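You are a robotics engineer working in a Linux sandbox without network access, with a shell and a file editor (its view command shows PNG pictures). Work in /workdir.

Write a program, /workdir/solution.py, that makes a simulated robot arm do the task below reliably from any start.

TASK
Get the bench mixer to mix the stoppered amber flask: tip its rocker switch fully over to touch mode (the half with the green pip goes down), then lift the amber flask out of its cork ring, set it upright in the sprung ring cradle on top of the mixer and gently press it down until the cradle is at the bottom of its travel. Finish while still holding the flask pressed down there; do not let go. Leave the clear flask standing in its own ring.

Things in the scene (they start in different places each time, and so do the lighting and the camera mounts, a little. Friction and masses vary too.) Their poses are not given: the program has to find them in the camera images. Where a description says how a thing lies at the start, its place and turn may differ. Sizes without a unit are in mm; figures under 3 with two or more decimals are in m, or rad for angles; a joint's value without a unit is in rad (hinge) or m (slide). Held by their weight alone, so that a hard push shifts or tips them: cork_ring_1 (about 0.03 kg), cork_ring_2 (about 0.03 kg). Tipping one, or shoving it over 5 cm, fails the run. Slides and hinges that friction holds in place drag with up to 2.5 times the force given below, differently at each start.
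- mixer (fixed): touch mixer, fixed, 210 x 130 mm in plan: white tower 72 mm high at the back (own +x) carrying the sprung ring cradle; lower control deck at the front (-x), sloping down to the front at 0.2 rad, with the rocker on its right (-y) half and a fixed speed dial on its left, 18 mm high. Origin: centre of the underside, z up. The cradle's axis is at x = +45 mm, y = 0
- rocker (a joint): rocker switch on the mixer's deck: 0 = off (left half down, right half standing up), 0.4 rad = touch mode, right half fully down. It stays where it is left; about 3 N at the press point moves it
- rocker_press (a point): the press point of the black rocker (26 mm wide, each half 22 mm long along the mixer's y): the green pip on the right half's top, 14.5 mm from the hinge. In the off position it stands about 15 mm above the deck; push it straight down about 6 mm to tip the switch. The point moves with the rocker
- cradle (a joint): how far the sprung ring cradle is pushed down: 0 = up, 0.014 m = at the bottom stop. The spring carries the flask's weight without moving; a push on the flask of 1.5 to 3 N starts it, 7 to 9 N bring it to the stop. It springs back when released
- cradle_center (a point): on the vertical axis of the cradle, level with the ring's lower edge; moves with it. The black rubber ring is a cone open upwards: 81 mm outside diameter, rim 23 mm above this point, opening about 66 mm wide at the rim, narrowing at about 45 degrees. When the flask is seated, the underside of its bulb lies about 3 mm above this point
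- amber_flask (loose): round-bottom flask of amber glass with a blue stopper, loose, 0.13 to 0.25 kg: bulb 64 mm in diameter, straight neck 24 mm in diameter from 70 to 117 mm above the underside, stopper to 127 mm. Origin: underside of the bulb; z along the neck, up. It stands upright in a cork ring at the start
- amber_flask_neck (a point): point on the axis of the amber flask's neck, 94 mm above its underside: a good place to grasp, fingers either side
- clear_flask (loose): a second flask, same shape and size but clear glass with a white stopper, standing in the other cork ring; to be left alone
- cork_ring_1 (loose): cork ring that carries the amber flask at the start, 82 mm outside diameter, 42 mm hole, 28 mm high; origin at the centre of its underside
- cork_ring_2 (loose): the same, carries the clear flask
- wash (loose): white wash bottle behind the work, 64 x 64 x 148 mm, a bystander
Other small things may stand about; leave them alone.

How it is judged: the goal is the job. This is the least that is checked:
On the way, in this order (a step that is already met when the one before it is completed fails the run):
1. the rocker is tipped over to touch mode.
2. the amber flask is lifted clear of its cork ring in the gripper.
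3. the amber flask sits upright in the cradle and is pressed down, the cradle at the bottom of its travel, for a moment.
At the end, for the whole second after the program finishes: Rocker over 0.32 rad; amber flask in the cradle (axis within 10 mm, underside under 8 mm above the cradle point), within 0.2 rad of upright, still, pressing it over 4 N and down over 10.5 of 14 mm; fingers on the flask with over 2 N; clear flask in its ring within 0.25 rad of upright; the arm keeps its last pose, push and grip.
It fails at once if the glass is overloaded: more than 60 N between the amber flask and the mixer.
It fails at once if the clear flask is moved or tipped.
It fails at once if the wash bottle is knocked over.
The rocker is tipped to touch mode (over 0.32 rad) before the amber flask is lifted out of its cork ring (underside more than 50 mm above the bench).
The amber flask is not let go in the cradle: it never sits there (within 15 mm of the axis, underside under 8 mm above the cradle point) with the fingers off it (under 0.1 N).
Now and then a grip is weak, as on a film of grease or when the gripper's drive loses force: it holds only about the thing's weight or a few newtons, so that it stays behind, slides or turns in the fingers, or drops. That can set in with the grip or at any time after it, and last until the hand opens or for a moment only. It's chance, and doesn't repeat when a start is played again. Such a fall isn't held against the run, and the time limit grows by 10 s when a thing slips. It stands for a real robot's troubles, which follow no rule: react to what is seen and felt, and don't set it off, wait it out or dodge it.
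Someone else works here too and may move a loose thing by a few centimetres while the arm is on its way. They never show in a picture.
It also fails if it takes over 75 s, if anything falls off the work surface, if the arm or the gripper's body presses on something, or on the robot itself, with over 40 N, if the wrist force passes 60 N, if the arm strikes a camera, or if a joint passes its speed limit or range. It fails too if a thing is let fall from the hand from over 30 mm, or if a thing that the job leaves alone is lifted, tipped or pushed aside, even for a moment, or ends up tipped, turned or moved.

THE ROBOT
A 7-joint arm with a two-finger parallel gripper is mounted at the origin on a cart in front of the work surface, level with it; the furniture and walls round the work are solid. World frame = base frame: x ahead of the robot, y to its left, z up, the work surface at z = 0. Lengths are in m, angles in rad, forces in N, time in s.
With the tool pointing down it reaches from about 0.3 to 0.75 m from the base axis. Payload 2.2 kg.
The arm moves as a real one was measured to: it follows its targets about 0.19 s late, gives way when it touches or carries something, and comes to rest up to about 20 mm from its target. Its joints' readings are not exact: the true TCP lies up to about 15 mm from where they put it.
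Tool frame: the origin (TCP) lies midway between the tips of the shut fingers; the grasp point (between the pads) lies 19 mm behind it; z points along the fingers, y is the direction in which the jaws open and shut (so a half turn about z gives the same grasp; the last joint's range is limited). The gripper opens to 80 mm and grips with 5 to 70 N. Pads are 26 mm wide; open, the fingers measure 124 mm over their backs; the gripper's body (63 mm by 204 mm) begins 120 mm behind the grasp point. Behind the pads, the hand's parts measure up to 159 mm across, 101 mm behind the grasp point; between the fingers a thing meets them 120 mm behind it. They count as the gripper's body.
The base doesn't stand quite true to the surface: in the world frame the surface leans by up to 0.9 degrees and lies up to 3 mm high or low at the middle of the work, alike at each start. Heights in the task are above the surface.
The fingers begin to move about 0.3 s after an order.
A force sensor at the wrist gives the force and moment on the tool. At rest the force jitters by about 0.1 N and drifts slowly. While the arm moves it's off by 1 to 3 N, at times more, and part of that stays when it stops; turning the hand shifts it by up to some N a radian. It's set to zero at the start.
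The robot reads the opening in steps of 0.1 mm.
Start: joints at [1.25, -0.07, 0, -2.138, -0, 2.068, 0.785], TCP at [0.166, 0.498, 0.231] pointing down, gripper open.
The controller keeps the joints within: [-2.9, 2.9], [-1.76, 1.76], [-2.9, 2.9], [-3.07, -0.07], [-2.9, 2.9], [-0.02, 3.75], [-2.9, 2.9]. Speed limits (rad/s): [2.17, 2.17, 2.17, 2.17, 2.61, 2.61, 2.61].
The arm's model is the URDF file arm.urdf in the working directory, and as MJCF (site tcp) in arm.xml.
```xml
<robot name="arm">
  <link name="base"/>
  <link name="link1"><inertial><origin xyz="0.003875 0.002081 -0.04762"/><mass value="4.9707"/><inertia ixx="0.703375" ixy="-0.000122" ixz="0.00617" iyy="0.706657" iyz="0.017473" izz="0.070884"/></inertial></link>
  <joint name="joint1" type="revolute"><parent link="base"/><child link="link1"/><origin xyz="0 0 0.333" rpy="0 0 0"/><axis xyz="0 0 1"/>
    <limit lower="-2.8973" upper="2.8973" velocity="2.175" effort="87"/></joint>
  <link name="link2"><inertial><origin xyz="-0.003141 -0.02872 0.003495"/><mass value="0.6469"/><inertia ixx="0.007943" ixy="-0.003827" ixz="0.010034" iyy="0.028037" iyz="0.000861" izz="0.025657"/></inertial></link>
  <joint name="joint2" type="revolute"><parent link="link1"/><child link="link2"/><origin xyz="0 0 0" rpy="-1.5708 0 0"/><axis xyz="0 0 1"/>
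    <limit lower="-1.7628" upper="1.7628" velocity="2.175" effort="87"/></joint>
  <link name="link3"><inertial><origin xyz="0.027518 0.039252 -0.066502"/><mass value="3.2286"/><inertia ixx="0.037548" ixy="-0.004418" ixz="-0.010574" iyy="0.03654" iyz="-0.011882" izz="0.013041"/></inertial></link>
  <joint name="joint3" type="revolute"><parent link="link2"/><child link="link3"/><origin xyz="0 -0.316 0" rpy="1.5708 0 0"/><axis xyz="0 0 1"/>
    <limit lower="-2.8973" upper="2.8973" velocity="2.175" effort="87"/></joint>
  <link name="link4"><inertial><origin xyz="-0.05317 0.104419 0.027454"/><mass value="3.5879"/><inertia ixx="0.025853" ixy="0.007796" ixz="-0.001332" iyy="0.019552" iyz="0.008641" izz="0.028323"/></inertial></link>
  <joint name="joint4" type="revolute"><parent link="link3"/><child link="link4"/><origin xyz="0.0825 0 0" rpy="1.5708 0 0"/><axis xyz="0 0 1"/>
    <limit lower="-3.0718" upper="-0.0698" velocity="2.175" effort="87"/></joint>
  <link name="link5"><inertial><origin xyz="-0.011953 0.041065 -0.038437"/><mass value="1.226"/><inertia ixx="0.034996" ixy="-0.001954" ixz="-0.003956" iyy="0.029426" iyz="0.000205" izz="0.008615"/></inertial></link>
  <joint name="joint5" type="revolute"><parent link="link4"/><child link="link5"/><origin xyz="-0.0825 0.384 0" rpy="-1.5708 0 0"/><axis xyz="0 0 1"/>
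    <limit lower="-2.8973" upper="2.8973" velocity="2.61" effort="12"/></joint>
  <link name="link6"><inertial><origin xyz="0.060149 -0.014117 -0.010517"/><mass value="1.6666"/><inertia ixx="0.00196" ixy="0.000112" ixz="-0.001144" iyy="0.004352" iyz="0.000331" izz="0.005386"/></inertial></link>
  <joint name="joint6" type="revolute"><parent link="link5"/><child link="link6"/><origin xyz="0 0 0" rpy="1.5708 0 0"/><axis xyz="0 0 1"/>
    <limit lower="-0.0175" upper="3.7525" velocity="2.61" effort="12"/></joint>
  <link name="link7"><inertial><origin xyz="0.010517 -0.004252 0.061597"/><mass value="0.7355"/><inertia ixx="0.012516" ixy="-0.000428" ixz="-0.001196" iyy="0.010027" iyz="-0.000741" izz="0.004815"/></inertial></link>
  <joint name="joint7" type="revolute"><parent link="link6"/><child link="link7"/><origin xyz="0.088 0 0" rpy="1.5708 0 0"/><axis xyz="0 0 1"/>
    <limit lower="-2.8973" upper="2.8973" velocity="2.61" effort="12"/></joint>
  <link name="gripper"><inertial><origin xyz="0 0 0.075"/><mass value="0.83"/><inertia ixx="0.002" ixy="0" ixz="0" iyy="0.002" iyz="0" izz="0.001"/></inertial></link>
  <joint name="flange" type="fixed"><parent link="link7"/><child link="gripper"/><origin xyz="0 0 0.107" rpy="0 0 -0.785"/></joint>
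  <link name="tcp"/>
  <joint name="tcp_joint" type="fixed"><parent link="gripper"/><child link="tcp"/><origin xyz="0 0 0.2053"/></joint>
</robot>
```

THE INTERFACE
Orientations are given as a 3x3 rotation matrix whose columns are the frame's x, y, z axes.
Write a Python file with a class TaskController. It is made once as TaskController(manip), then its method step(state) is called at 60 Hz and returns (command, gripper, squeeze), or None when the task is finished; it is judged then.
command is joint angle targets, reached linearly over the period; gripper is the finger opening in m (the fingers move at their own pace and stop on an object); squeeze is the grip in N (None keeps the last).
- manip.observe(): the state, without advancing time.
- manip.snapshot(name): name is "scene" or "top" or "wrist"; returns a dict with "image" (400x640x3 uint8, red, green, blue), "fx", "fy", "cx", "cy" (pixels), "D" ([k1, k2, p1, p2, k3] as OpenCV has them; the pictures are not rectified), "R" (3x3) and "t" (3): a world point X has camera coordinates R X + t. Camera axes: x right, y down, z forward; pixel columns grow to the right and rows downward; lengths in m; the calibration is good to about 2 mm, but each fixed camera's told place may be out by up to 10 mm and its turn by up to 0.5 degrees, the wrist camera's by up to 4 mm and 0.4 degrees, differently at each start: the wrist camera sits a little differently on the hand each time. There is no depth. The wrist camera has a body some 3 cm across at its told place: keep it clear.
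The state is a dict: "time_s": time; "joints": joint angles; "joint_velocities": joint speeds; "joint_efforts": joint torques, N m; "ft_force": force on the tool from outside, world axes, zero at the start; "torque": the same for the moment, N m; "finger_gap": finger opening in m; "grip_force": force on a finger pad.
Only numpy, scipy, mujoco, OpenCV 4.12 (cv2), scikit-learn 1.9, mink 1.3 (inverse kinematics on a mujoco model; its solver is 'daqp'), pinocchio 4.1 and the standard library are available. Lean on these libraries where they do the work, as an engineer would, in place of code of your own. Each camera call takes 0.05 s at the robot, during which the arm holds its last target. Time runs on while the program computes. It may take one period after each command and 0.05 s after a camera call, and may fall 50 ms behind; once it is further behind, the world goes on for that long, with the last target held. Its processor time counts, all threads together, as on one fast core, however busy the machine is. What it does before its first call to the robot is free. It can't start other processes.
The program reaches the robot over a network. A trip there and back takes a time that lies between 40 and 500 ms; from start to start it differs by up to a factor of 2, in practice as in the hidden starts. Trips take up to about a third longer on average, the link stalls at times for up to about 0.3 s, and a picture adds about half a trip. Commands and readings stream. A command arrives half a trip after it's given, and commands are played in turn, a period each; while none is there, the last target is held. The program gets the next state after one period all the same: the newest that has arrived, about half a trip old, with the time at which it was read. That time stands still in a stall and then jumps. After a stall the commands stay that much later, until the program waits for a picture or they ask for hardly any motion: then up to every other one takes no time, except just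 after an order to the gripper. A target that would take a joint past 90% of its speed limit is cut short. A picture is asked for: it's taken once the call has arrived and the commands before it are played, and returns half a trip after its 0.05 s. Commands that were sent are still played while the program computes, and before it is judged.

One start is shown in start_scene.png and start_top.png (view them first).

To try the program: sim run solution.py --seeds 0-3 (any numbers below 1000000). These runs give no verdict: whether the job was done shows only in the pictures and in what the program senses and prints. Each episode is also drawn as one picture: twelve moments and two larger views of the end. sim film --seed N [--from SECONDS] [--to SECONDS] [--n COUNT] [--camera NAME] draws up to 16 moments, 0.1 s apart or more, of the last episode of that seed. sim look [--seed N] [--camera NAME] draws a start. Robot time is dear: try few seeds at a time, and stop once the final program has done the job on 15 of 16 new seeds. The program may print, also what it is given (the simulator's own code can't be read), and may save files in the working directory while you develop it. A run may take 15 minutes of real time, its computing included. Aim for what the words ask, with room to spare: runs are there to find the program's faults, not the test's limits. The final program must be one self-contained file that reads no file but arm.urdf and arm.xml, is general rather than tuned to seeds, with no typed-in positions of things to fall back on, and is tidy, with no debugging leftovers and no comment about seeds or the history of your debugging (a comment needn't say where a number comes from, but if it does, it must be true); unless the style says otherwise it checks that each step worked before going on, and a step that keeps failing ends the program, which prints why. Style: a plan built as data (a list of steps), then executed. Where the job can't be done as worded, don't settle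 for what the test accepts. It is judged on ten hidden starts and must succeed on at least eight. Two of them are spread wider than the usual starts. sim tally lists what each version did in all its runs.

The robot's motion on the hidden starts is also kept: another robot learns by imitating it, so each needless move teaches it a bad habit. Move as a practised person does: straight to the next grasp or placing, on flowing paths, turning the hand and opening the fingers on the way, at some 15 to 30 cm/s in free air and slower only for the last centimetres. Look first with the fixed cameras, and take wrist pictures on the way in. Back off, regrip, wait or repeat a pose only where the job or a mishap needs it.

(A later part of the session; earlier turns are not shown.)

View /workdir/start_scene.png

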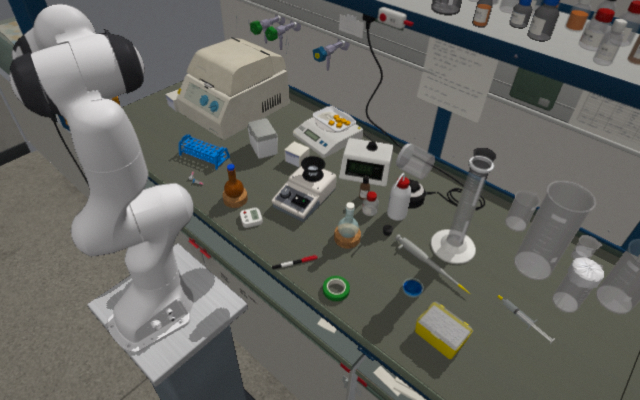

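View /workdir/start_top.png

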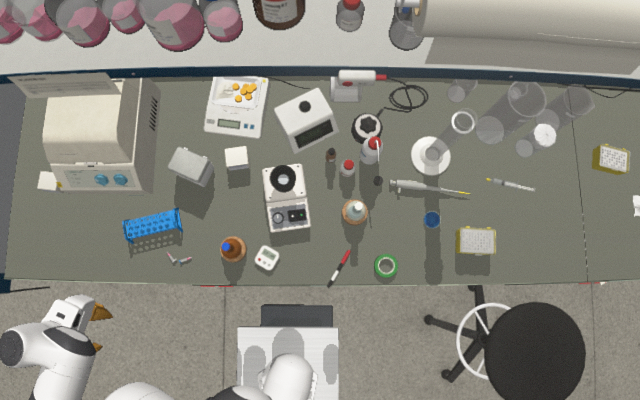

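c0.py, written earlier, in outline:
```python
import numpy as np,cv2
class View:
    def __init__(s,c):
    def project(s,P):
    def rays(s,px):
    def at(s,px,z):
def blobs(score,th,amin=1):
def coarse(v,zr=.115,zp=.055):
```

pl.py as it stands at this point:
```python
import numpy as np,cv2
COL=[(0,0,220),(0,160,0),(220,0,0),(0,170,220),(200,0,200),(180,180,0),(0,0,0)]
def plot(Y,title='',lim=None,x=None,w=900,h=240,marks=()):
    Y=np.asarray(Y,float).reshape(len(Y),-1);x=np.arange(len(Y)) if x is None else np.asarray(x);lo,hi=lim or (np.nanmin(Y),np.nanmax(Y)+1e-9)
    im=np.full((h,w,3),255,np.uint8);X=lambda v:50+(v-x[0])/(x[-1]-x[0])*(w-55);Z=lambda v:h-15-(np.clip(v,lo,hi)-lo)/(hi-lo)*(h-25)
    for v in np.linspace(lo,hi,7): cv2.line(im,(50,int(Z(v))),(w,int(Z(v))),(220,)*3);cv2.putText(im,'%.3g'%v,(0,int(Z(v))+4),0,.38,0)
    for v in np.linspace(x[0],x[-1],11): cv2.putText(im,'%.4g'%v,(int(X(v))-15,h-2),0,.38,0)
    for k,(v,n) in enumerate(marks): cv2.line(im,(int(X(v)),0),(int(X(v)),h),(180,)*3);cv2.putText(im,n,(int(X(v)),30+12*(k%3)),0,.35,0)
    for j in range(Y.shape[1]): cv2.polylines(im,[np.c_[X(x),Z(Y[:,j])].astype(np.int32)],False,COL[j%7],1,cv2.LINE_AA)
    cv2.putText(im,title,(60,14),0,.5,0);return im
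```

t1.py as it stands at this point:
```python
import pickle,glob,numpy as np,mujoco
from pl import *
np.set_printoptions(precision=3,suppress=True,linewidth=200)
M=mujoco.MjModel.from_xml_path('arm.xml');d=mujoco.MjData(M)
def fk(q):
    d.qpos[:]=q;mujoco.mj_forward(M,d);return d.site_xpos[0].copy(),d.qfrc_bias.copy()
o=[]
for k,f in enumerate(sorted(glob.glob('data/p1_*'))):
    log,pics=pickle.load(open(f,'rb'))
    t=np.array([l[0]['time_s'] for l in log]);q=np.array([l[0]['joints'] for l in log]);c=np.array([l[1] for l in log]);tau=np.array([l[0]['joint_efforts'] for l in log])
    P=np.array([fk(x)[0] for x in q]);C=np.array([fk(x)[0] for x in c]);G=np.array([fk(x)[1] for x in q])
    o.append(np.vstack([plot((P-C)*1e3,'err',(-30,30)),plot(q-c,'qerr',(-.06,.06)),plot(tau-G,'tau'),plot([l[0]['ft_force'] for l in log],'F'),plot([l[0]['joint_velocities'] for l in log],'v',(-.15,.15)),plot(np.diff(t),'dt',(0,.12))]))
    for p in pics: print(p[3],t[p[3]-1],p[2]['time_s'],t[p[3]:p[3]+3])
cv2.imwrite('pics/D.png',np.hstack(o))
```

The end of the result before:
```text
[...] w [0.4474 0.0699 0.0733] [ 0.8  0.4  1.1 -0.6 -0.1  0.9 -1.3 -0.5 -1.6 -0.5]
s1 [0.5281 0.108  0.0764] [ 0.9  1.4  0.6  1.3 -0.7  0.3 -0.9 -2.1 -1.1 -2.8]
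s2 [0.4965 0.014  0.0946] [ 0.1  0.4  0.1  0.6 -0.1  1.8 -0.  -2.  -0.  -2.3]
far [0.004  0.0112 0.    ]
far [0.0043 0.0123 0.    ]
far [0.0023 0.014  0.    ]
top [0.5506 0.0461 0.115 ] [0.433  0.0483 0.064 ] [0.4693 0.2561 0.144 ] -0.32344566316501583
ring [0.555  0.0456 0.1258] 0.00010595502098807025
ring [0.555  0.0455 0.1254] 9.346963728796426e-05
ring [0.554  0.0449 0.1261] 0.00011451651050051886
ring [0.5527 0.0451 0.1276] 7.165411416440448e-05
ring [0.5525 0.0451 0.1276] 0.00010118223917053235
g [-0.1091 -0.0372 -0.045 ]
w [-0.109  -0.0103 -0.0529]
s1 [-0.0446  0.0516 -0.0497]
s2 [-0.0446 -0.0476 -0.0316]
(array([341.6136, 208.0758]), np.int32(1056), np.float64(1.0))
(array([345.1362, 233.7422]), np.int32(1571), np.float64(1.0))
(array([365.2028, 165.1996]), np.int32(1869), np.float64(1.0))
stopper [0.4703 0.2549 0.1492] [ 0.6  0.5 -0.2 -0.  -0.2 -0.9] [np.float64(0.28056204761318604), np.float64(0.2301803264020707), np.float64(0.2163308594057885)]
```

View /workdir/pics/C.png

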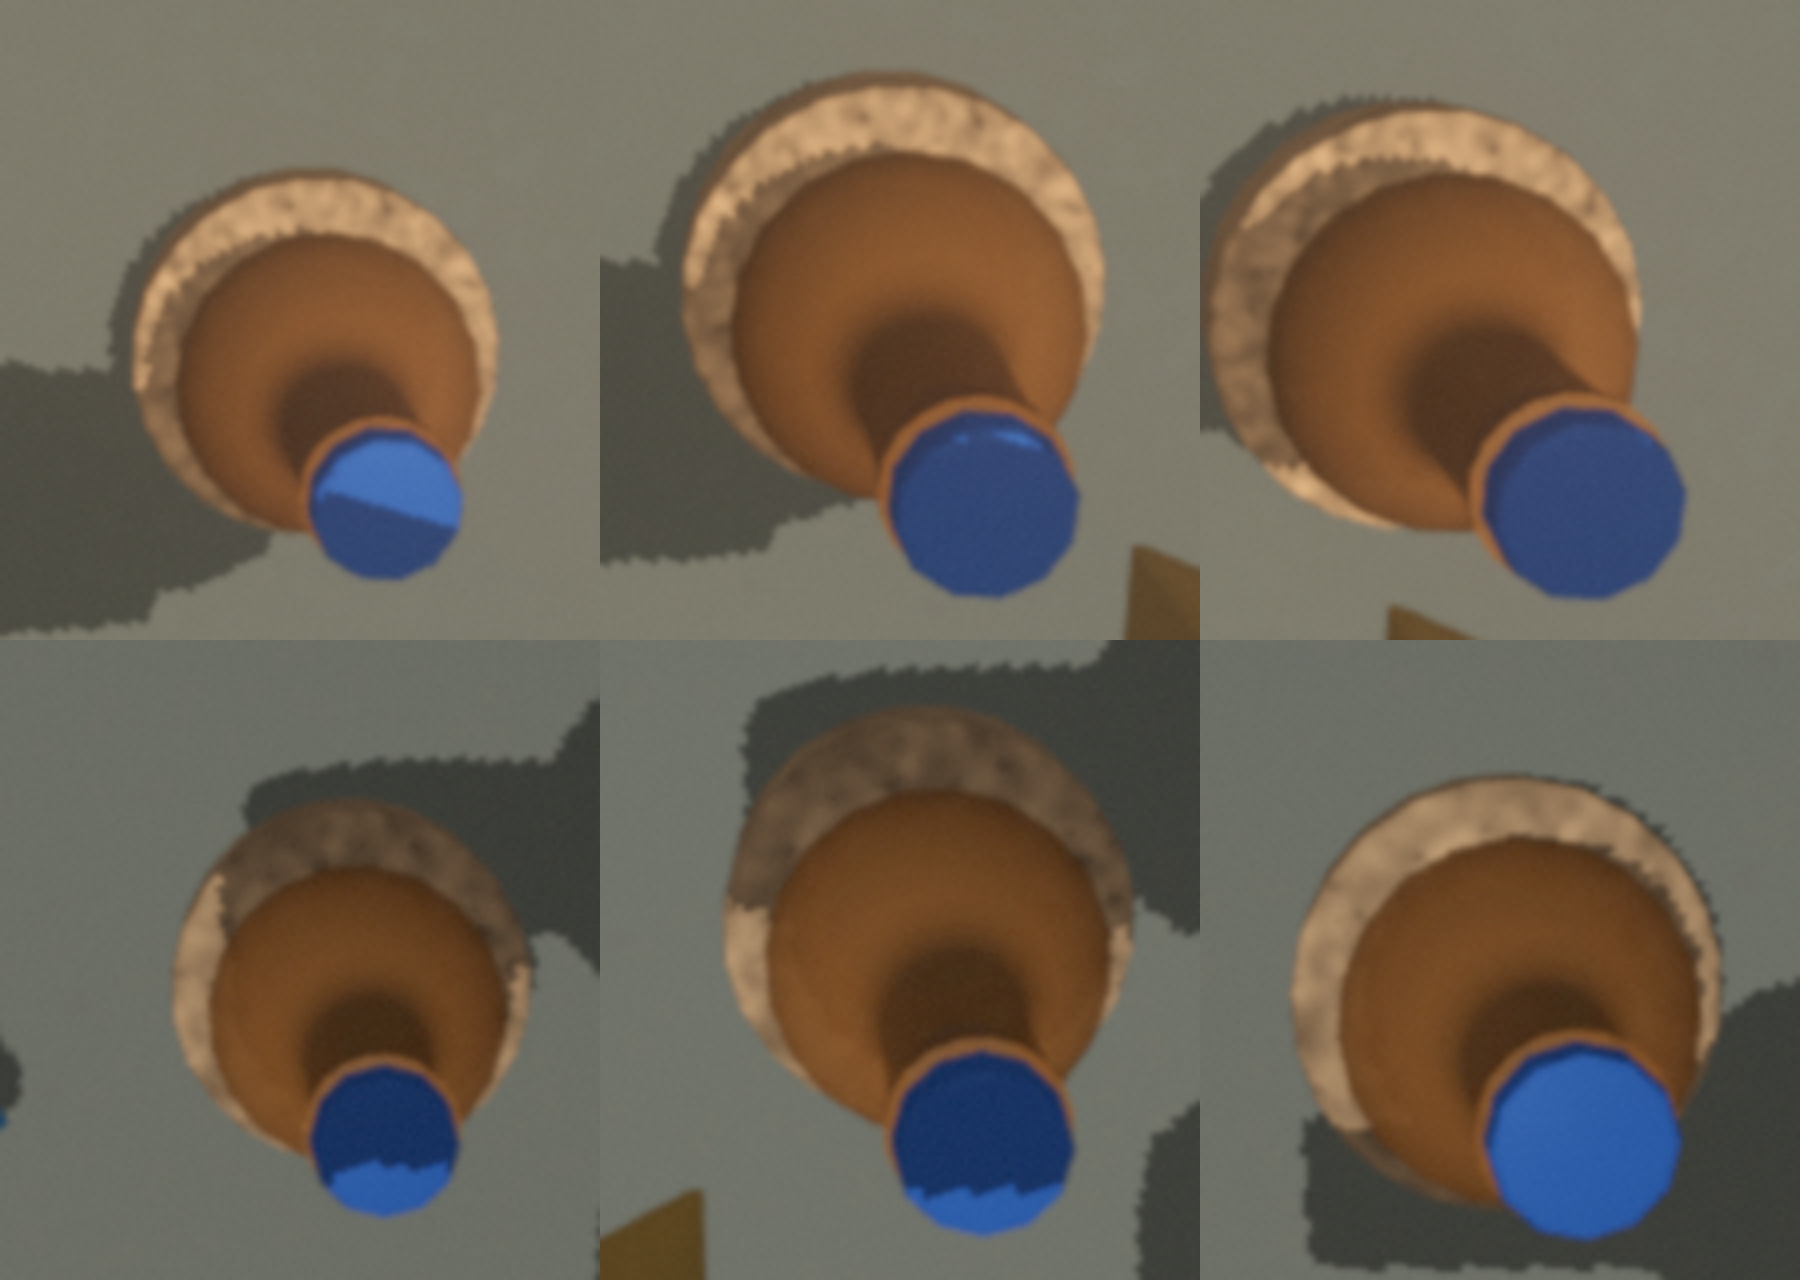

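```bash
cd /workdir; cat > t4.py <<'E'
from c0 import *
import pickle,glob,mujoco
np.set_printoptions(precision=2,suppress=True,linewidth=200)
def wb(img):
    im=img.astype(np.float32);s=im[::8,::8].reshape(-1,3);s=s[(s.min(1)>.65*s.max(1))&(s.max(1)>30)]
    return im/np.median(s/s.mean(1,keepdims=True),0)
o=[]
def show(img):
    im=cv2.GaussianBlur(wb(img),(0,0),.8)+4;r,g,b=np.log(im).transpose(2,0,1)
    f=lambda x:cv2.applyColorMap(np.clip(x*255,0,255).astype(np.uint8),cv2.COLORMAP_JET)
    return np.hstack([f((r-g)/.8),f((g-b)/1.2),f((b-g)/.8)])
for k,f in enumerate(sorted(glob.glob('data/p1_*'))):
    log,pics=pickle.load(open(f,'rb'));o.append(show(pics[9][1]['image']))
o.append(show(pics[0][1]['image']))
cv2.imwrite('pics/C.png',np.vstack(o))
M=mujoco.MjModel.from_xml_path('arm.xml');dd=mujoco.MjData(M);A=[]
for i in range(12):
    d=pickle.load(open('data/start%d.pkl'%i,'rb'));v=View(d['wrist']);im=wb(v.image)
    dd.qpos[:]=d['st']['joints'];mujoco.mj_kinematics(M,dd);R=dd.site_xmat[0].reshape(3,3);p=dd.site_xpos[0];T=[]
    for s in(-1,1):
        u=v.project(p+R@[.01,s*.04,0]).round().astype(int)-25
        P=cv2.resize(im[u[1]:u[1]+50,u[0]:u[0]+50],None,fx=4,fy=4,interpolation=cv2.INTER_CUBIC);P=cv2.GaussianBlur(P,(0,0),2)
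        S=np.minimum(P[...,1]-P[...,2],2*(P[...,0]-P[...,1]));m=S>.3*P[...,1]
        n,l,st,_=cv2.connectedComponentsWithStats(m.astype(np.uint8));y,x=np.nonzero(l==1+st[1:,4].argmax());k=np.argsort(y+s*.6*x)[:16]
        T.append(u+(np.array([x[k].mean(),y[k].mean()])+.5)/4-.5)
    D=v.rays(T);D/=(D@v.R[2])[:,None];dep=.0805/np.linalg.norm(D[0]-D[1]);X=(v.eye+D*dep-p)@R;A.append(X.mean(0));print(np.ravel(T),X.mean(0)*1e3)
print(np.mean(A,0)*1e3,np.std(A,0)*1e3)
E
python t4.py
```

View /workdir/pics/C.png

```text
[273.25 245.98 452.38 244.98] [11.2   0.89 -4.71]
[265.25 244.33 445.14 244.53] [11.95 -2.61 -5.36]
[273.12 245.73 450.81 245.55] [10.55  0.69 -3.26]
[270.42 241.75 451.36 241.2 ] [13.62 -0.17 -6.04]
[271.39 237.45 448.92 235.98] [14.38 -0.12 -1.99]
[273.34 233.28 451.25 234.23] [15.81  0.8  -2.  ]
[273.27 242.98 454.14 243.27] [12.89  1.08 -6.18]
[268.56 242.22 448.5  240.83] [13.22 -1.12 -5.05]
[268.41 243.08 448.41 243.47] [12.49 -1.18 -5.32]
[273.62 242.5  454.95 241.67] [13.52  1.3  -6.5 ]
[265.88 243.98 442.62 242.73] [11.17 -2.73 -2.01]
[275.33 245.03 452.27 245.09] [10.5   1.61 -2.41]
[12.61 -0.13 -4.24] [1.55 1.42 1.7 ]
```

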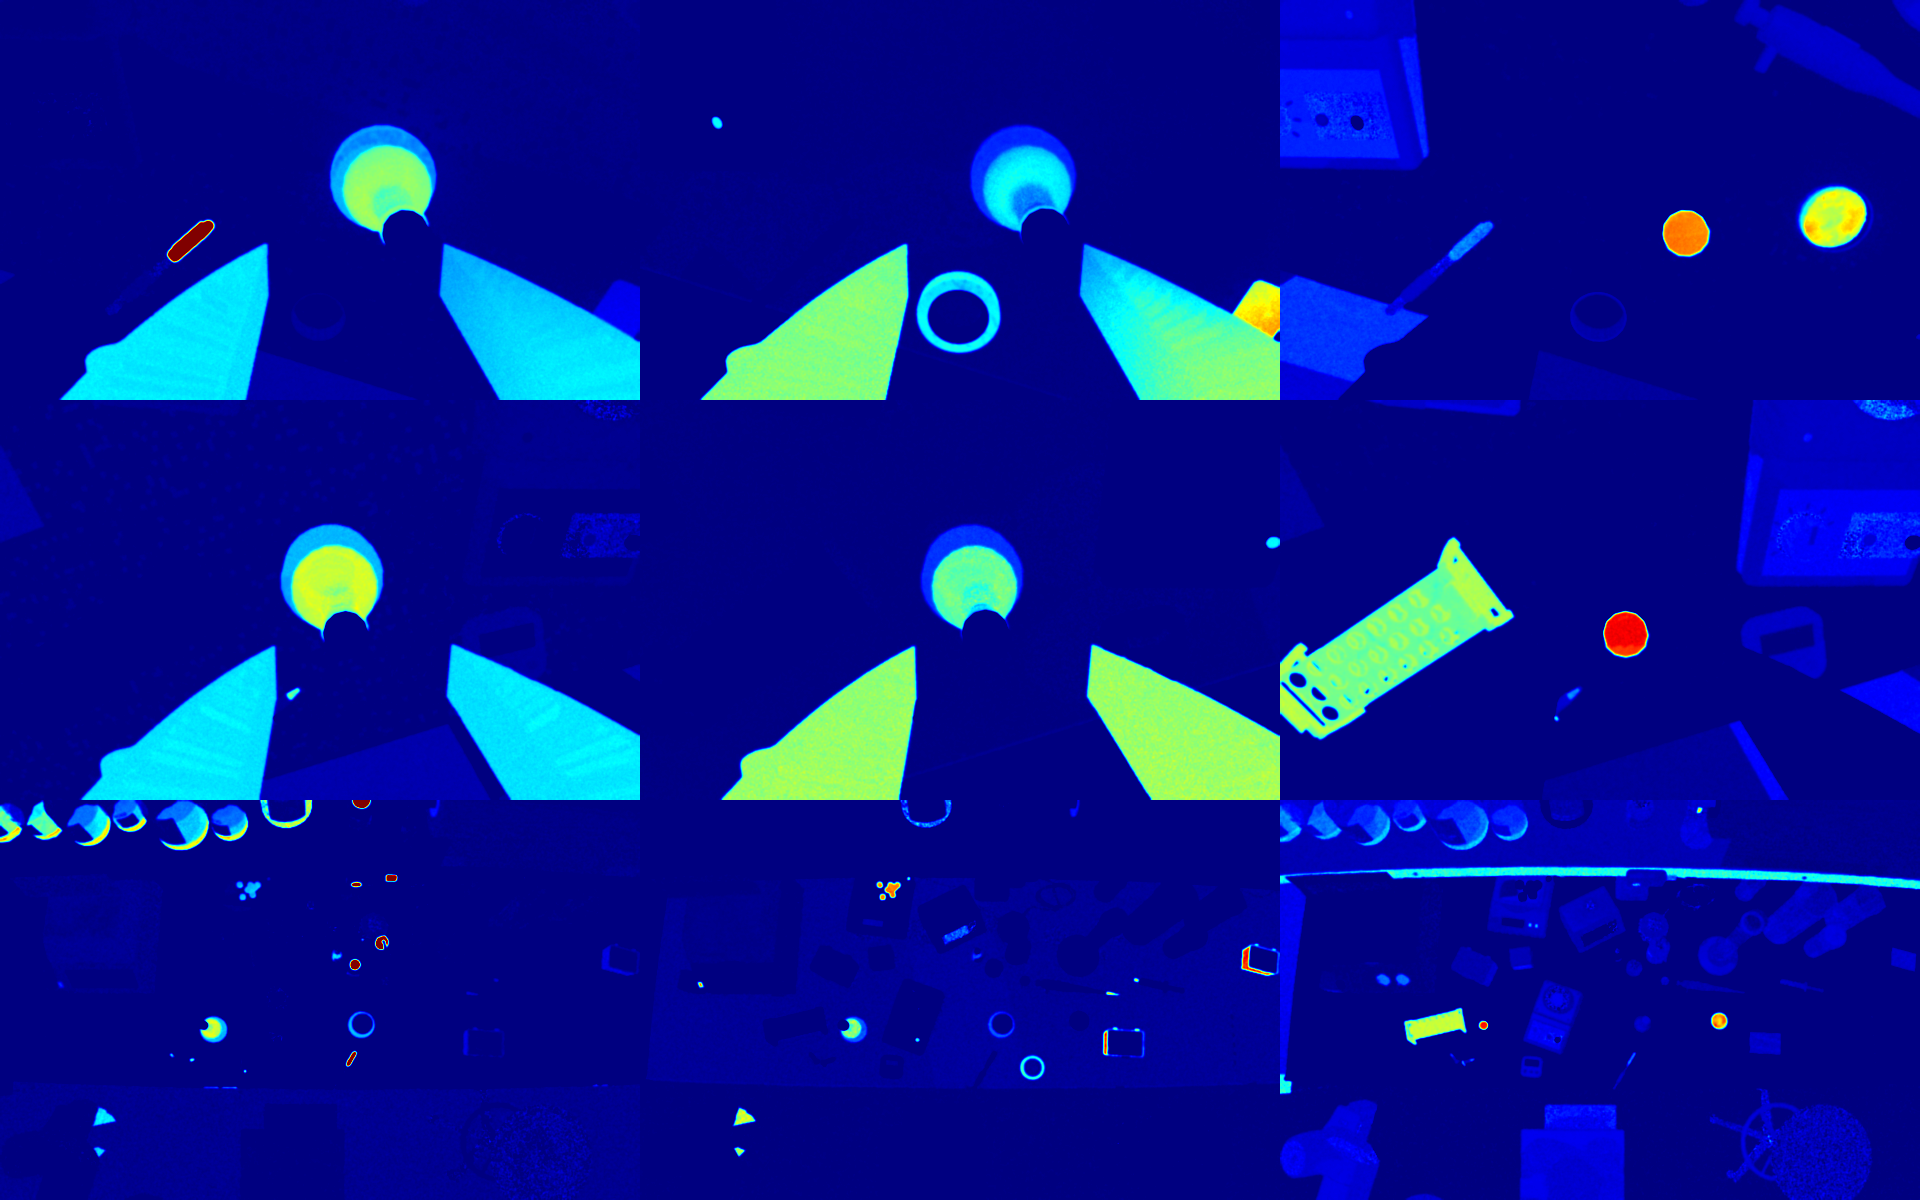

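```bash
cd /workdir; cat > solution.py <<'E'
"""Switch the bench mixer to touch mode, then press the amber flask into its cradle."""
from collections import Counter, deque, namedtuple

import cv2
import mink
import mujoco
import numpy as np
from scipy.ndimage import map_coordinates, uniform_filter1d
from scipy.optimize import least_squares
from scipy.spatial.transform import Rotation, Slerp

cv2.setNumThreads(1)
DT = 1 / 60
UP = np.array([0.0, 0.0, 1.0])

RIM_RADIUS, RIM_HEIGHT = 0.0405, 0.125
PIP_FROM_RIM = np.array([-0.112, -0.039, -0.062])
ROCKER_TRAVEL, CRADLE_TRAVEL = 0.006, 0.014
BULB_RADIUS, STOPPER_RADIUS = 0.032, 0.0117
BULB_TO_STOPPER = 0.093
BULB_TO_TIPS = 0.043
BULB_IN_CORK = 0.052
BULB_OVER_RIM = 0.012
TIP_CORNERS = np.array([0.0126, 0.0, -0.0042])
OPEN, SHUT = 0.08, 0.0
TRAVEL_HEIGHT = 0.19
ROCKER_PUSH, CRADLE_PUSH, GRIP = 11.0, 12.0, 50.0


class StepFailed(Exception):
    pass


def unit(v):
    return v / np.linalg.norm(v, axis=-1, keepdims=True)


def smoothstep(u):
    u = np.clip(u, 0, 1)
    return u * u * (3 - 2 * u)


def pointing_down(yaw):
    return Rotation.from_euler("z", yaw).as_matrix() @ np.diag([1.0, -1.0, -1.0])


def angle_between(a, b):
    return np.arccos(np.clip(unit(a) @ unit(b), -1, 1))


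# ---------------------------------------------------------------- vision

Mixer = namedtuple("Mixer", "rim pip yaw")
Flask = namedtuple("Flask", "bulb axis")


class View:
    def __init__(self, shot, shift=np.zeros(3)):
        image = shot["image"].astype(np.float32)
        grey = image[::8, ::8].reshape(-1, 3)
        grey = grey[(grey.min(1) > 0.65 * grey.max(1)) & (grey.max(1) > 20)]
        self.image = image / np.median(grey / grey.mean(1, keepdims=True), axis=0)
        self.log = cv2.split(cv2.log(cv2.GaussianBlur(self.image, (3, 3), 0.7) + 4))
        self.K = np.array([[shot["fx"], 0, shot["cx"]], [0, shot["fy"], shot["cy"]], [0, 0, 1]])
        self.D = np.asarray(shot["D"], float)
        self.R = np.asarray(shot["R"])
        self.eye = self.R.T @ (shift - shot["t"])

    def project(self, points):
        local = (np.atleast_2d(points) - self.eye) @ self.R.T
        return cv2.projectPoints(local, np.zeros(3), np.zeros(3), self.K, self.D)[0].squeeze()

    def rays(self, pixels):
        flat = cv2.undistortPoints(np.array(pixels, float).reshape(-1, 1, 2), self.K, self.D)[:, 0]
        return unit(np.c_[flat, np.ones(len(flat))] @ self.R).squeeze()

    def at_height(self, pixels, z):
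        rays = self.rays(pixels)
        return self.eye + rays * (z - self.eye[2]) / rays[..., 2:]

    def edges_near(self, outline, centre, reach):
        offsets = np.arange(-reach, reach + 0.1, 0.25)
        lines = outline[:, None] + unit(outline - centre)[:, None] * offsets[:, None]
        limit = np.array(self.image.shape[1::-1]) - 2
        lines = lines[((lines > 1) & (lines < limit)).all((1, 2))]
        if len(lines) < 20:
            raise StepFailed("the outline lies outside the picture")
        colours = cv2.remap(self.image, lines.astype(np.float32), None, cv2.INTER_CUBIC)
        contrast = np.linalg.norm(colours[:, 6:] - colours[:, :-6], axis=2)
        return lines[np.arange(len(lines)), contrast.argmax(1) + 3]


def blobs(mask, min_area=1):
    _, labels, stats, centres = cv2.connectedComponentsWithStats(mask.astype(np.uint8))
    areas = stats[:, cv2.CC_STAT_AREA]
    order = [i for i in np.argsort(-areas) if i and areas[i] >= min_area]
    return [(centres[i], areas[i], labels == i) for i in order[:30]]


def wrist_camera_shift(view, tcp, tool, gap):
    corners = []
    for side in (-1, 1):
        x, y = view.project(tcp + tool @ (TIP_CORNERS + [0, side * gap / 2, 0])).astype(int) - 25
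        patch = cv2.resize(view.image[y:y + 50, x:x + 50], None, fx=4, fy=4, interpolation=cv2.INTER_CUBIC)
        r, g, b = cv2.split(cv2.GaussianBlur(patch, (0, 0), 2))
        found = blobs(np.minimum(g - b, 2 * (r - g)) > 0.3 * g, 500)
        if not found:
            return np.zeros(3)
        finger = np.argwhere(found[0][2])[:, ::-1]
        corner = finger[np.argsort(finger @ [0.6 * side, 1])[:16]].mean(0)
        corners.append((corner + 0.5) / 4 - 0.5 + [x, y])
    rays = view.rays(corners)
    rays /= (rays @ view.R[2])[:, None]
    seen = view.eye + rays.mean(0) * gap / np.linalg.norm(rays[0] - rays[1])
    shift = view.R @ (tcp + tool @ TIP_CORNERS - seen)
    return shift if np.linalg.norm(shift) < 0.008 else np.zeros(3)


def mixer_from_rim(view, rim):
    r, g, b = view.log
    green = g - np.maximum(r, b)
    best, best_score = None, 0.0
    for centre, area, mask in blobs((green > 0.2) & (g > np.log(35))):
        pip = view.at_height(centre, rim[2] + PIP_FROM_RIM[2])
        size = np.sqrt(area) * np.linalg.norm(pip - view.eye) / view.K[0, 0]
        misfit = np.linalg.norm(pip - rim) - np.linalg.norm(PIP_FROM_RIM)
        if size < 0.015 and abs(misfit) < 0.012 and green[mask].sum() > best_score:
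            best, best_score = pip, green[mask].sum()
    if best is None:
        raise StepFailed("the rocker's green pip is not in sight")
    turn = complex(*(best - rim)[:2]) / complex(*PIP_FROM_RIM[:2])
    return Mixer(rim, best, np.angle(turn))


def spot_mixer(view):
    radius = np.hypot(*np.mgrid[-20:21, -20:21]) * (view.eye[2] - RIM_HEIGHT) / view.K[0, 0]

    def band(inner, outer):
        kernel = ((radius >= inner) & (radius < outer)).astype(np.float32)
        return cv2.filter2D(view.log[1], -1, kernel / kernel.sum())

    score = np.minimum(band(0, 0.012), band(0.044, 0.052)) - band(0.022, 0.036)
    if score.max() < 0.6:
        raise StepFailed("the mixer's cradle is not in sight")
    centre = max(blobs(score > 0.7 * score.max()), key=lambda blob: score[blob[2]].max())[0]
    return mixer_from_rim(view, view.at_height(centre, RIM_HEIGHT))


def fit_cone(rays, smallest, largest, tolerance):
    triples = rays[np.random.default_rng(0).integers(len(rays), size=(400, 3))]
    triples = triples[np.abs(np.linalg.det(triples)) > 1e-7]
    axes = np.linalg.solve(triples, np.ones((len(triples), 3, 1)))[..., 0]
    halves = np.arccos(np.minimum(1 / np.linalg.norm(axes, axis=1), 1))
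    agree = np.abs(np.arccos(np.clip(unit(axes) @ rays.T, -1, 1)) - halves[:, None]) < tolerance
    agree = agree[(halves > smallest) & (halves < largest)]
    if not len(agree) or agree.sum(1).max() < 25:
        raise StepFailed("no round outline of the right size is in sight")
    inliers = agree[agree.sum(1).argmax()]
    axis = np.linalg.lstsq(rays[inliers], np.ones(inliers.sum()), rcond=None)[0]
    return unit(axis), np.arccos(1 / np.linalg.norm(axis)), inliers


def measure_mixer(view, rough):
    centre = view.project(rough.rim)
    half = RIM_RADIUS / np.linalg.norm(rough.rim - view.eye)
    near = np.zeros(view.image.shape[:2], np.uint8)
    cv2.circle(near, centre.astype(int), int(1.2 * half * view.K[0, 0]), 1, -1)
    near = near > 0
    brightness = view.log[1]
    rubber = np.percentile(brightness[near], 15)
    ring = max(blobs(brightness < rubber + 0.9, 200), key=lambda blob: (blob[2] & near).sum())
    outline = max(cv2.findContours(ring[2].astype(np.uint8), cv2.RETR_EXTERNAL, cv2.CHAIN_APPROX_NONE)[0], key=len)[:, 0]
    edges = view.edges_near(outline, ring[0], 3)
    axis, half, inliers = fit_cone(view.rays(edges), 0.8 * half, 1.25 * half, 0.004)
    rays = view.rays(edges[inliers])

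    def misfit(rim):
        return np.linalg.norm(view.eye + rays * (rim[2] - view.eye[2]) / rays[:, 2:] - rim, axis=1) - RIM_RADIUS

    rim = least_squares(misfit, view.eye + axis * RIM_RADIUS / np.tan(half), loss="cauchy", f_scale=5e-4).x
    if np.linalg.norm(rim - rough.rim) > 0.05:
        raise StepFailed("the cameras disagree about the cradle")
    return mixer_from_rim(view, rim)


def flask_parts(view):
    r, g, b = view.log
    glass = blobs((r - g > 0.34) & (r - g < 0.9) & (g - b > 0.2) & (r - g > 0.6 * (g - b)), 60)
    stoppers = blobs((b - g > 0.3) & (b - g - 0.25 * (g - r) > 0.26), 10)
    for _, glass_area, mask in glass:
        border = cv2.dilate(mask.astype(np.uint8), np.ones((13, 13))) > 0
        for centre, area, stopper in stoppers:
            if area > 0.02 * glass_area and (stopper & border).any():
                return mask, centre, area
    raise StepFailed("the amber flask is not in sight")


def spot_flask(view):
    _, stopper, _ = flask_parts(view)
    return Flask(view.at_height(stopper, BULB_IN_CORK + BULB_TO_STOPPER) - BULB_TO_STOPPER * UP, UP)


def measure_flask(view):
    glass, stopper, area = flask_parts(view)
    outline = max(cv2.findContours(glass.astype(np.uint8), cv2.RETR_EXTERNAL, cv2.CHAIN_APPROX_NONE)[0], key=len)[:, 0]
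    to_bulb, half, inliers = fit_cone(view.rays(outline), 0.05, 0.17, 0.003)
    edges = view.edges_near(outline[inliers], view.project(view.eye + to_bulb), 2.5)
    to_bulb, half, _ = fit_cone(view.rays(edges), 0.9 * half, 1.1 * half, 0.0015)
    to_stopper = view.rays(stopper)
    stopper_half = np.sqrt(area * (to_stopper @ view.R[2]) ** 3 / np.pi) / view.K[0, 0]
    by_size = np.array([BULB_RADIUS / np.sin(half), STOPPER_RADIUS / stopper_half])

    def misfit(ranges):
        length = np.linalg.norm(ranges[1] * to_stopper - ranges[0] * to_bulb)
        return np.r_[(ranges - by_size) / [2, 8], (length - BULB_TO_STOPPER) / 0.5]

    ranges = least_squares(misfit, by_size).x
    return Flask(view.eye + ranges[0] * to_bulb, unit(ranges[1] * to_stopper - ranges[0] * to_bulb))


# ---------------------------------------------------------------- motion

def timed_path(points, speed, final_speed, min_time, blend=0.07, accel=0.9):
    points = np.array(points)
    u = np.linspace(0, 1, 30)[:, None]
    curve = [points[:1]]
    for i in range(1, len(points) - 1):
        ends = []
        for j in (i - 1, i + 1):
            leg = points[j] - points[i]
            share = 0.8 if j in (0, len(points) - 1) else 0.5
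            ends.append(points[i] + leg * min(share, blend / (np.linalg.norm(leg) + 1e-9)))
        curve.append((1 - u) ** 2 * ends[0] + 2 * u * (1 - u) * points[i] + u ** 2 * ends[1])
    curve = np.vstack(curve + [points[-1:]])
    arc = np.r_[0, np.cumsum(np.linalg.norm(np.diff(curve, axis=0), axis=1) + 1e-9)]
    s = np.linspace(0, arc[-1], 400)
    left = arc[-1] - s
    v = np.minimum.reduce([np.full_like(s, speed), np.sqrt(2 * accel * np.minimum(s, left)),
                           np.sqrt(final_speed ** 2 + accel * np.maximum(left - 0.015, 0))])
    t = np.r_[0, np.cumsum(2 * np.diff(s) / (v[1:] + v[:-1]))]
    t *= max(1, min_time / t[-1])
    along = np.interp(np.arange(-6 * DT, t[-1] + 7 * DT, DT), t, s)
    path = np.column_stack([np.interp(along, arc, axis) for axis in curve.T])
    return uniform_filter1d(path, 13, axis=0, mode="nearest")


class Arm:
    JOINT_STIFFNESS = np.diag([40.0, 30, 50, 25, 35, 25, 10])
    JOINT_DAMPING = np.diag([4.0, 6, 5, 5, 3, 2, 1])
    FLANGE_STIFFNESS = np.diag([400.0, 400, 400, 15, 15, 15])
    FLANGE_DAMPING = np.diag([37.0, 37, 37, 2, 2, 2])
    FRICTION = np.array([0.88, 0.95, 0.0, 0.87, 0.5, 0.58, 0.35])
    SAG_TORQUE = np.array([0.05, -1.7, 0.15, 1.62, 0.0, 0.4, 0.0])

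    def __init__(self):
        self.model = mujoco.MjModel.from_xml_path("arm.xml")
        self.data = mujoco.MjData(self.model)
        self.config = mink.Configuration(self.model)
        self.reach = mink.FrameTask("tcp", "site", position_cost=1.0, orientation_cost=0.3)
        self.posture = mink.PostureTask(self.model, cost=np.array([0, 0, 0.02, 0, 0, 0, 0]))
        self.limits = [mink.ConfigurationLimit(self.model, min_distance_from_limits=0.08)]
        self.opening, self.squeeze = OPEN, 20.0
        self.push = np.zeros(3)
        self.trim = np.zeros(3)
        self.sliding, self.friction = np.zeros(7), np.zeros(7)
        self.forces = deque(maxlen=8)
        self.recent = deque(maxlen=45)

    def start(self, state):
        self.sense(state)
        self.q, self.qd = np.array(state["joints"]), np.zeros(7)
        self.config.update(self.q)
        self.posture.set_target(self.q)
        self.goal, self.goal_tool = self.tcp, self.tool

    def kinematics(self, q):
        self.data.qpos[:] = q
        mujoco.mj_kinematics(self.model, self.data)
        mujoco.mj_comPos(self.model, self.data)
        return self.data.site("tcp").xpos.copy(), self.data.site("tcp").xmat.reshape(3, 3).copy()

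    def sense(self, state):
        self.tcp, self.tool = self.kinematics(state["joints"])
        self.gap, self.grip = state["finger_gap"], state["grip_force"]
        self.still = np.abs(state["joint_velocities"]).max() < 0.02
        self.forces.append(state["ft_force"])
        self.force = np.mean(self.forces, axis=0)

    def command(self):
        before = self.config.q
        self.reach.set_target(mink.SE3.from_rotation_and_translation(mink.SO3.from_matrix(self.goal_tool), self.goal))
        rate = mink.solve_ik(self.config, [self.reach, self.posture], DT, "daqp", damping=1e-5, limits=self.limits)
        self.config.integrate_inplace(rate / max(1, np.abs(rate).max() / 1.5), DT)
        self.recent.append(self.goal)

        qdd = 900 * (self.config.q - self.q) - 45 * self.qd
        self.qd = self.qd + qdd * DT
        self.q = self.q + self.qd * DT
        self.sliding = np.clip(self.sliding + (self.config.q - before) / 0.0015, -1, 1)
        self.friction += 0.25 * (self.FRICTION * self.sliding - self.friction)

        self.kinematics(self.q)
        flange, tip, inertial = np.zeros((6, 7)), np.zeros((3, 7)), np.zeros(7)
        mujoco.mj_jacBody(self.model, self.data, flange[:3], flange[3:], self.model.body("gripper").id)
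        mujoco.mj_jacSite(self.model, self.data, tip, None, self.model.site("tcp").id)
        mujoco.mj_makeM(self.model, self.data)
        mujoco.mj_mulM(self.model, self.data, inertial, qdd)
        stiffness = self.JOINT_STIFFNESS + flange.T @ self.FLANGE_STIFFNESS @ flange
        damping = self.JOINT_DAMPING + flange.T @ self.FLANGE_DAMPING @ flange
        torque = self.SAG_TORQUE + self.friction + inertial + damping @ self.qd + tip.T @ (self.push + self.trim)
        return self.q + np.linalg.solve(stiffness, torque), self.opening, self.squeeze

    def trim_towards(self, error):
        self.trim = np.clip(self.trim + 900 * error * DT, -4, 4)

    def move(self, points, tool=None, speed=0.28, final_speed=0.28):
        turn = Rotation.from_matrix([self.goal_tool, self.goal_tool if tool is None else tool])
        path = timed_path([self.goal, *points], speed, final_speed, (turn[0].inv() * turn[1]).magnitude() / 0.8)
        tools = Slerp([0, 1], turn)(smoothstep(np.linspace(0, 1.1, len(path)))).as_matrix()
        for i in range(len(path)):
            self.goal, self.goal_tool = path[i], tools[i]
            yield (len(path) - 1 - i) * DT

    def hold_course(self):
        errors = np.array(self.recent) - self.tcp
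        self.trim_towards(errors[np.linalg.norm(errors, axis=1).argmin()] * [1, 1, 0])

    def wait(self, seconds, until=lambda: False):
        for _ in range(round(seconds / DT)):
            if until():
                return True
            yield
        return False


# ---------------------------------------------------------------- the job

Step = namedtuple("Step", "name recovery")
PLAN = [
    Step("survey", ["survey"]),
    Step("approach_rocker", []),
    Step("press_rocker", []),
    Step("approach_flask", []),
    Step("grasp_flask", []),
    Step("carry_flask", []),
    Step("press_flask", []),
]


class TaskController:
    def __init__(self, manip):
        self.manip = manip
        self.arm = Arm()
        self.camera_shift = np.zeros(3)
        self.running = None

    def step(self, state):
        if self.running is None:
            self.arm.start(state)
            self.running = self.execute()
        self.arm.sense(state)
        try:
            next(self.running)
        except StopIteration:
            return None
        return self.arm.command()

    def execute(self):
        for step in PLAN:
            try:
                yield from self.perform(step.name)
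            except StepFailed as why:
                print(f"{step.name}: {why}")
                return

    def perform(self, name):
        yield from getattr(self, name)() or ()

    def look(self, camera):
        shot = self.manip.snapshot(camera)
        self.arm.sense(self.manip.observe())
        return View(shot, self.camera_shift) if camera == "wrist" else View(shot)

    def survey(self):
        top = self.look("top")
        self.mixer, self.flask = spot_mixer(top), spot_flask(top)
        self.camera_shift = wrist_camera_shift(self.look("wrist"), self.arm.tcp, self.arm.tool, self.arm.gap)

    def approach_rocker(self):
        arm = self.arm
        tool = pointing_down(self.mixer.yaw)
        arm.opening = SHUT
        yield from arm.move([np.r_[self.mixer.pip[:2], TRAVEL_HEIGHT - 0.01] + 0.02 * tool[:, 0]], tool)
        self.mixer = measure_mixer(self.look("wrist"), self.mixer)

    def press_rocker(self):
        arm = self.arm
        spot = self.mixer.pip
        free = []
        for left in arm.move([spot + 0.05 * UP, spot - 0.003 * UP], speed=0.18, final_speed=0.04):
            if left > 0.3:
                arm.hold_course()
                free.append(arm.force[2])
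            arm.push = -ROCKER_PUSH * smoothstep(1 - left / 0.4) * UP
        zero = np.median(free)
        yield from arm.wait(0.8)
        self.look("wrist")

    def approach_flask(self):
        arm = self.arm
        above = self.flask.bulb + (BULB_TO_STOPPER + 0.045) * UP
        for _ in arm.move([np.r_[arm.goal[:2], TRAVEL_HEIGHT], above]):
            arm.push, arm.trim = 0.85 * arm.push, 0.95 * arm.trim
            if arm.goal[2] > self.mixer.pip[2] + 0.04:
                arm.opening = OPEN
        self.flask = measure_flask(self.look("wrist"))

    def grasp_flask(self):
        arm = self.arm
        bulb, axis = self.flask
        for left in arm.move([bulb + (BULB_TO_STOPPER + 0.015) * axis, bulb + BULB_TO_TIPS * axis], speed=0.16, final_speed=0.06):
            arm.hold_course()
        arm.opening, arm.squeeze = SHUT, GRIP
        yield from arm.wait(2.5, lambda: arm.grip > 0.8 * GRIP)

    def carry_flask(self):
        arm = self.arm
        seat = self.mixer.rim + (BULB_OVER_RIM + BULB_TO_TIPS) * UP
        height = seat[2] + 0.05
        for _ in arm.move([np.r_[arm.goal[:2], height], np.r_[seat[:2], height], seat + 0.02 * UP]):
            arm.push = arm.push + 0.1 * (-1.9 * UP - arm.push)
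            arm.trim = 0.95 * arm.trim
        self.flask = measure_flask(self.look("wrist"))

    def press_flask(self):
        arm = self.arm
        seat = self.mixer.rim + (BULB_OVER_RIM + BULB_TO_TIPS) * UP
        for left in arm.move([seat - CRADLE_TRAVEL * UP], speed=0.05, final_speed=0.03):
            arm.push = (1.9 - (CRADLE_PUSH + 1.9) * smoothstep(1 - left / 0.7)) * UP
        yield from arm.wait(0.8)
        self.flask = measure_flask(self.look("wrist"))
E
sed -i 's/0.1 \* (-1.9 \* UP/0.1 * (1.9 * UP/' solution.py
cat > devtail.py <<'E'

import pickle as _pk
np.set_printoptions(precision=4,suppress=True,linewidth=200)
_Base=TaskController
class _M:
    def __init__(s,m,o): s.m=m;s.o=o
    def observe(s): return s.m.observe()
    def snapshot(s,n):
        c=s.m.snapshot(n);s.o._pics.append((n,c,len(s.o._log),s.o._marks[-1][1],s.m.observe()));return c
class TaskController(_Base):
    def __init__(s,m):
        s._log=[];s._pics=[];s._marks=[];s._id=None;super().__init__(_M(m,s))
    def perform(s,name):
        s._marks.append((len(s._log),name))
        try: return (yield from super().perform(name))
        finally:
            a=s.arm
            if s._id is None: s._id='%06d'%(int(abs(s._pics[0][1]['t'][0])*1e9)%1000000);print('ID',s._id,s.camera_shift)
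            print('%5.1f %-16s'%(s._t,name),'tcp',a.tcp,'err',((a.tcp-a.goal)*1e3).round(1),'F',a.force.round(1),'gap %.1f grip %.0f'%(a.gap*1e3,a.grip),*(getattr(s,'mixer',()) if 'rocker' in name or name=='survey' else getattr(s,'flask',())))
    def step(s,st):
        s._t=st['time_s'];r=None
        try: r=super().step(st)
        finally:
            if r is None: _pk.dump(dict(log=s._log,pics=s._pics,marks=s._marks,shift=s.camera_shift,mixer=tuple(getattr(s,'mixer',()))),open('data/r_%s.pkl'%s._id,'wb'))
        if r is not None: s._log.append((st,r[0],s.arm.goal,s.arm.tcp,s.arm.push,s.arm.trim,s.arm.q))
        return r
E
cat > go.sh <<'E'
cat solution.py devtail.py > dev.py; sim run dev.py --seeds $1 | tee -a runs.txt
E
cat > show.py <<'E'
import sys,pickle
from pl import *
o=[];P=[]
for i in sys.argv[1:]:
    d=pickle.load(open('data/r_%s.pkl'%i,'rb'));L=d['log'];m=d['marks'];g=lambda k:np.array([l[0][k] for l in L]);c=lambda k:np.array([l[k] for l in L])
    G,T=c(2),c(3);E=np.array([min(T[i]-G[max(0,i-40):i+1],key=np.linalg.norm) for i in range(len(T))])
    o.append(np.vstack([plot(E*1e3,'cross',(-9,9),marks=m),plot(np.c_[G[:,2],T[:,2]],'z'),plot(g('ft_force'),'F',marks=m),plot(g('torque'),'M'),plot(np.c_[g('finger_gap')*1e3,g('grip_force')],'grip',marks=m)]))
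    P+=[p[1]['image'] for p in d['pics'][2:]]
cv2.imwrite('pics/D.png',np.hstack(o))
while len(P)%3:P.append(P[0]*0)
cv2.imwrite('pics/P.png',np.vstack([np.hstack(P[i:i+3]) for i in range(0,len(P),3)])[...,::-1])
E
cat > t5.py <<'E'
from solution import *
import pickle,glob,time
np.set_printoptions(precision=4,suppress=True,linewidth=200)
for i in range(12):
    d=pickle.load(open('data/start%d.pkl'%i,'rb'));t=time.time();v=View(d['top']);print(*spot_mixer(v),*spot_flask(v),round(time.time()-t,3))
for f in sorted(glob.glob('data/p1_*')):
    log,pics=pickle.load(open(f,'rb'));V=[View(p[1]) for p in pics];m=spot_mixer(V[0])
    for i in(2,4,5):t=time.time();print(*measure_mixer(V[i],m),round(time.time()-t,3))
    for i in(8,9,10):t=time.time();print(*measure_flask(V[i]),round(time.time()-t,3))
a=Arm();a.start(d['st']);t=time.time();n=0
for _ in a.move([np.array([.45,0,.19])],pointing_down(0)):q=a.command();n+=1
print(n,(time.time()-t)/n,q,a.q)
E
python t5.py
```

```text
[0.5486 0.0451 0.125 ] [0.4328 0.048  0.063 ] -0.35978734212862823 [0.4693 0.2555 0.052 ] [0. 0. 1.] 0.057
[ 0.5437 -0.0151  0.125 ] [ 0.4532 -0.0878  0.063 ] 0.3417717664528037 [ 0.4754 -0.3041  0.052 ] [0. 0. 1.] 0.042
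[0.5974 0.0437 0.125 ] [0.4828 0.0402 0.063 ] -0.30490127119379445 [ 0.5023 -0.1973  0.052 ] [0. 0. 1.] 0.034
[0.5757 0.0604 0.125 ] [0.4699 0.0165 0.063 ] 0.0583155385404058 [ 0.4446 -0.205   0.052 ] [0. 0. 1.] 0.032
[ 0.5721 -0.0764  0.125 ] [ 0.4579 -0.0808  0.063 ] -0.29710280337646516 [0.3643 0.2751 0.052 ] [0. 0. 1.] 0.032
[ 0.5634 -0.035   0.125 ] [ 0.4511 -0.0568  0.063 ] -0.14343453935659484 [ 0.4875 -0.177   0.052 ] [0. 0. 1.] 0.032
[ 0.5439 -0.0181  0.125 ] [ 0.4335 -0.047   0.063 ] -0.07880326974324774 [ 0.508  -0.2993  0.052 ] [0. 0. 1.] 0.031
[ 0.6127 -0.0357  0.125 ] [ 0.4999 -0.0529  0.063 ] -0.18373254272540537 [0.4069 0.1584 0.052 ] [0. 0. 1.] 0.031
[0.6001 0.01   0.125 ] [ 0.5017 -0.0494  0.063 ] 0.20797859753736755 [0.4229 0.1166 0.052 ] [0. 0. 1.] 0.033
[0.6196 0.0048 0.125 ] [ 0.5238 -0.0553  0.063 ] 0.22529212747664915 [0.4366 0.2046 0.052 ] [0. 0. 1.] 0.032
[ 0.5594 -0.0123  0.125 ] [ 0.4449 -0.0235  0.063 ] -0.23749381659834318 [0.4649 0.2796 0.052 ] [0. 0. 1.] 0.031
[0.62   0.0306 0.125 ] [0.5068 0.0316 0.063 ] -0.3439147763267532 [0.4364 0.2415 0.052 ] [0. 0. 1.] 0.032
Traceback (most recent call last):
  File "/workdir/t5.py", line 8, in <module>
    for i in(2,4,5):t=time.time();print(*measure_mixer(V[i],m),round(time.time()-t,3))
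                                         ~~~~~~~~~~~~~^^^^^^^^
  File "/workdir/solution.py", line 182, in measure_mixer
    raise StepFailed("the cameras disagree about the cradle")
solution.StepFailed: the cameras disagree about the cradle
```

```bash
cd /workdir; python - <<'E'
s=open('solution.py').read()
a=s.index("    centre = view.project(rough.rim)");b=s.index("    if np.linalg.norm(rim - rough.rim)")
s=s[:a]+'''    turn = np.linspace(0, 2 * np.pi, 180, endpoint=False)
    spokes = np.c_[np.cos(turn), np.sin(turn), 0 * turn]
    rim = rough.rim
    for reach in (0.036, 0.005):
        radii = RIM_RADIUS + np.linspace(-reach, reach, 73)
        lines = view.project((rim + spokes[:, None] * radii[:, None]).reshape(-1, 3)).reshape(len(turn), -1, 2)
        shade = np.sqrt(cv2.remap(view.image[..., 1], lines.astype(np.float32), None, cv2.INTER_LINEAR))
        rise = shade[:, 4:] - shade[:, :-4]
        edges = lines[np.arange(len(turn)), rise.argmax(1) + 2]
        rays = view.rays(edges)[(rise.max(1) > 0.5) & view.inside(edges)]
        half = RIM_RADIUS / np.linalg.norm(rim - view.eye)
        axis, half, inliers = fit_cone(rays, 0.8 * half, 1.25 * half, 0.005)

        def misfit(centre, rays=rays[inliers]):
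            return np.linalg.norm(view.eye + rays * (centre[2] - view.eye[2]) / rays[:, 2:] - centre, axis=1) - RIM_RADIUS

        rim = least_squares(misfit, view.eye + axis * RIM_RADIUS / np.tan(half), x_scale="jac", method="lm").x
'''+s[b:]
s=s.replace('''        limit = np.array(self.image.shape[1::-1]) - 2
        lines = lines[((lines > 1) & (lines < limit)).all((1, 2))]
''','''        lines = lines[self.inside(lines).all(1)]
''').replace('''    def edges_near(''','''    def inside(self, pixels):
        return ((pixels > 2) & (pixels < np.array(self.image.shape[1::-1]) - 3)).all(-1)

    def edges_near(''').replace("least_squares(misfit, by_size)",'least_squares(misfit, by_size, method="lm")').replace('''tolerance):
    triples''','''tolerance):
    if len(rays) < 25:
        raise StepFailed("too little of the outline is in sight")
    triples''')
open('solution.py','w').write(s)
E
python t5.py | tail -14
```

```text
[ 0.5439 -0.0181  0.125 ] [ 0.4335 -0.047   0.063 ] -0.07880326974324774 [ 0.508  -0.2993  0.052 ] [0. 0. 1.] 0.034
[ 0.6127 -0.0357  0.125 ] [ 0.4999 -0.0529  0.063 ] -0.18373254272540537 [0.4069 0.1584 0.052 ] [0. 0. 1.] 0.036
[0.6001 0.01   0.125 ] [ 0.5017 -0.0494  0.063 ] 0.20797859753736755 [0.4229 0.1166 0.052 ] [0. 0. 1.] 0.035
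[0.6196 0.0048 0.125 ] [ 0.5238 -0.0553  0.063 ] 0.22529212747664915 [0.4366 0.2046 0.052 ] [0. 0. 1.] 0.034
[ 0.5594 -0.0123  0.125 ] [ 0.4449 -0.0235  0.063 ] -0.23749381659834318 [0.4649 0.2796 0.052 ] [0. 0. 1.] 0.034
[0.62   0.0306 0.125 ] [0.5068 0.0316 0.063 ] -0.3439147763267532 [0.4364 0.2415 0.052 ] [0. 0. 1.] 0.034
[ 0.5622 -0.0304  0.1248] [ 0.4671 -0.1056  0.0628] 0.3342675254575745 0.022
[ 0.5611 -0.0306  0.1251] [ 0.4654 -0.1059  0.0631] 0.3313784796079414 0.011
[ 0.5603 -0.0298  0.1265] [ 0.4648 -0.1056  0.0645] 0.33574360967599937 0.011
[ 0.485  -0.3283  0.0571] [-0.0019  0.0258  0.9997] 0.006
[ 0.4848 -0.3274  0.0583] [-0.0021  0.0276  0.9996] 0.006
[ 0.4848 -0.3294  0.0575] [-0.0059  0.0303  0.9995] 0.007
[0.5552 0.0455 0.1241] [0.4348 0.0451 0.0621] -0.3315687966212133 0.01
[0.5541 0.0449 0.1252] [0.4332 0.0444 0.0632] -0.3305169612443182 0.01
Traceback (most recent call last):
  File "/workdir/t5.py", line 8, in <module>
    for i in(2,4,5):t=time.time();print(*measure_mixer(V[i],m),round(time.time()-t,3))
                                         ~~~~~~~~~~~~~^^^^^^^^
  File "/workdir/solution.py", line 179, in measure_mixer
    axis, half, inliers = fit_cone(rays, 0.8 * half, 1.25 * half, 0.005)
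                          ~~~~~~~~^^^^^^^^^^^^^^^^^^^^^^^^^^^^^^^^^^^^^^
  File "/workdir/solution.py", line 153, in fit_cone
    raise StepFailed("too little of the outline is in sight")
solution.StepFailed: too little of the outline is in sight
```

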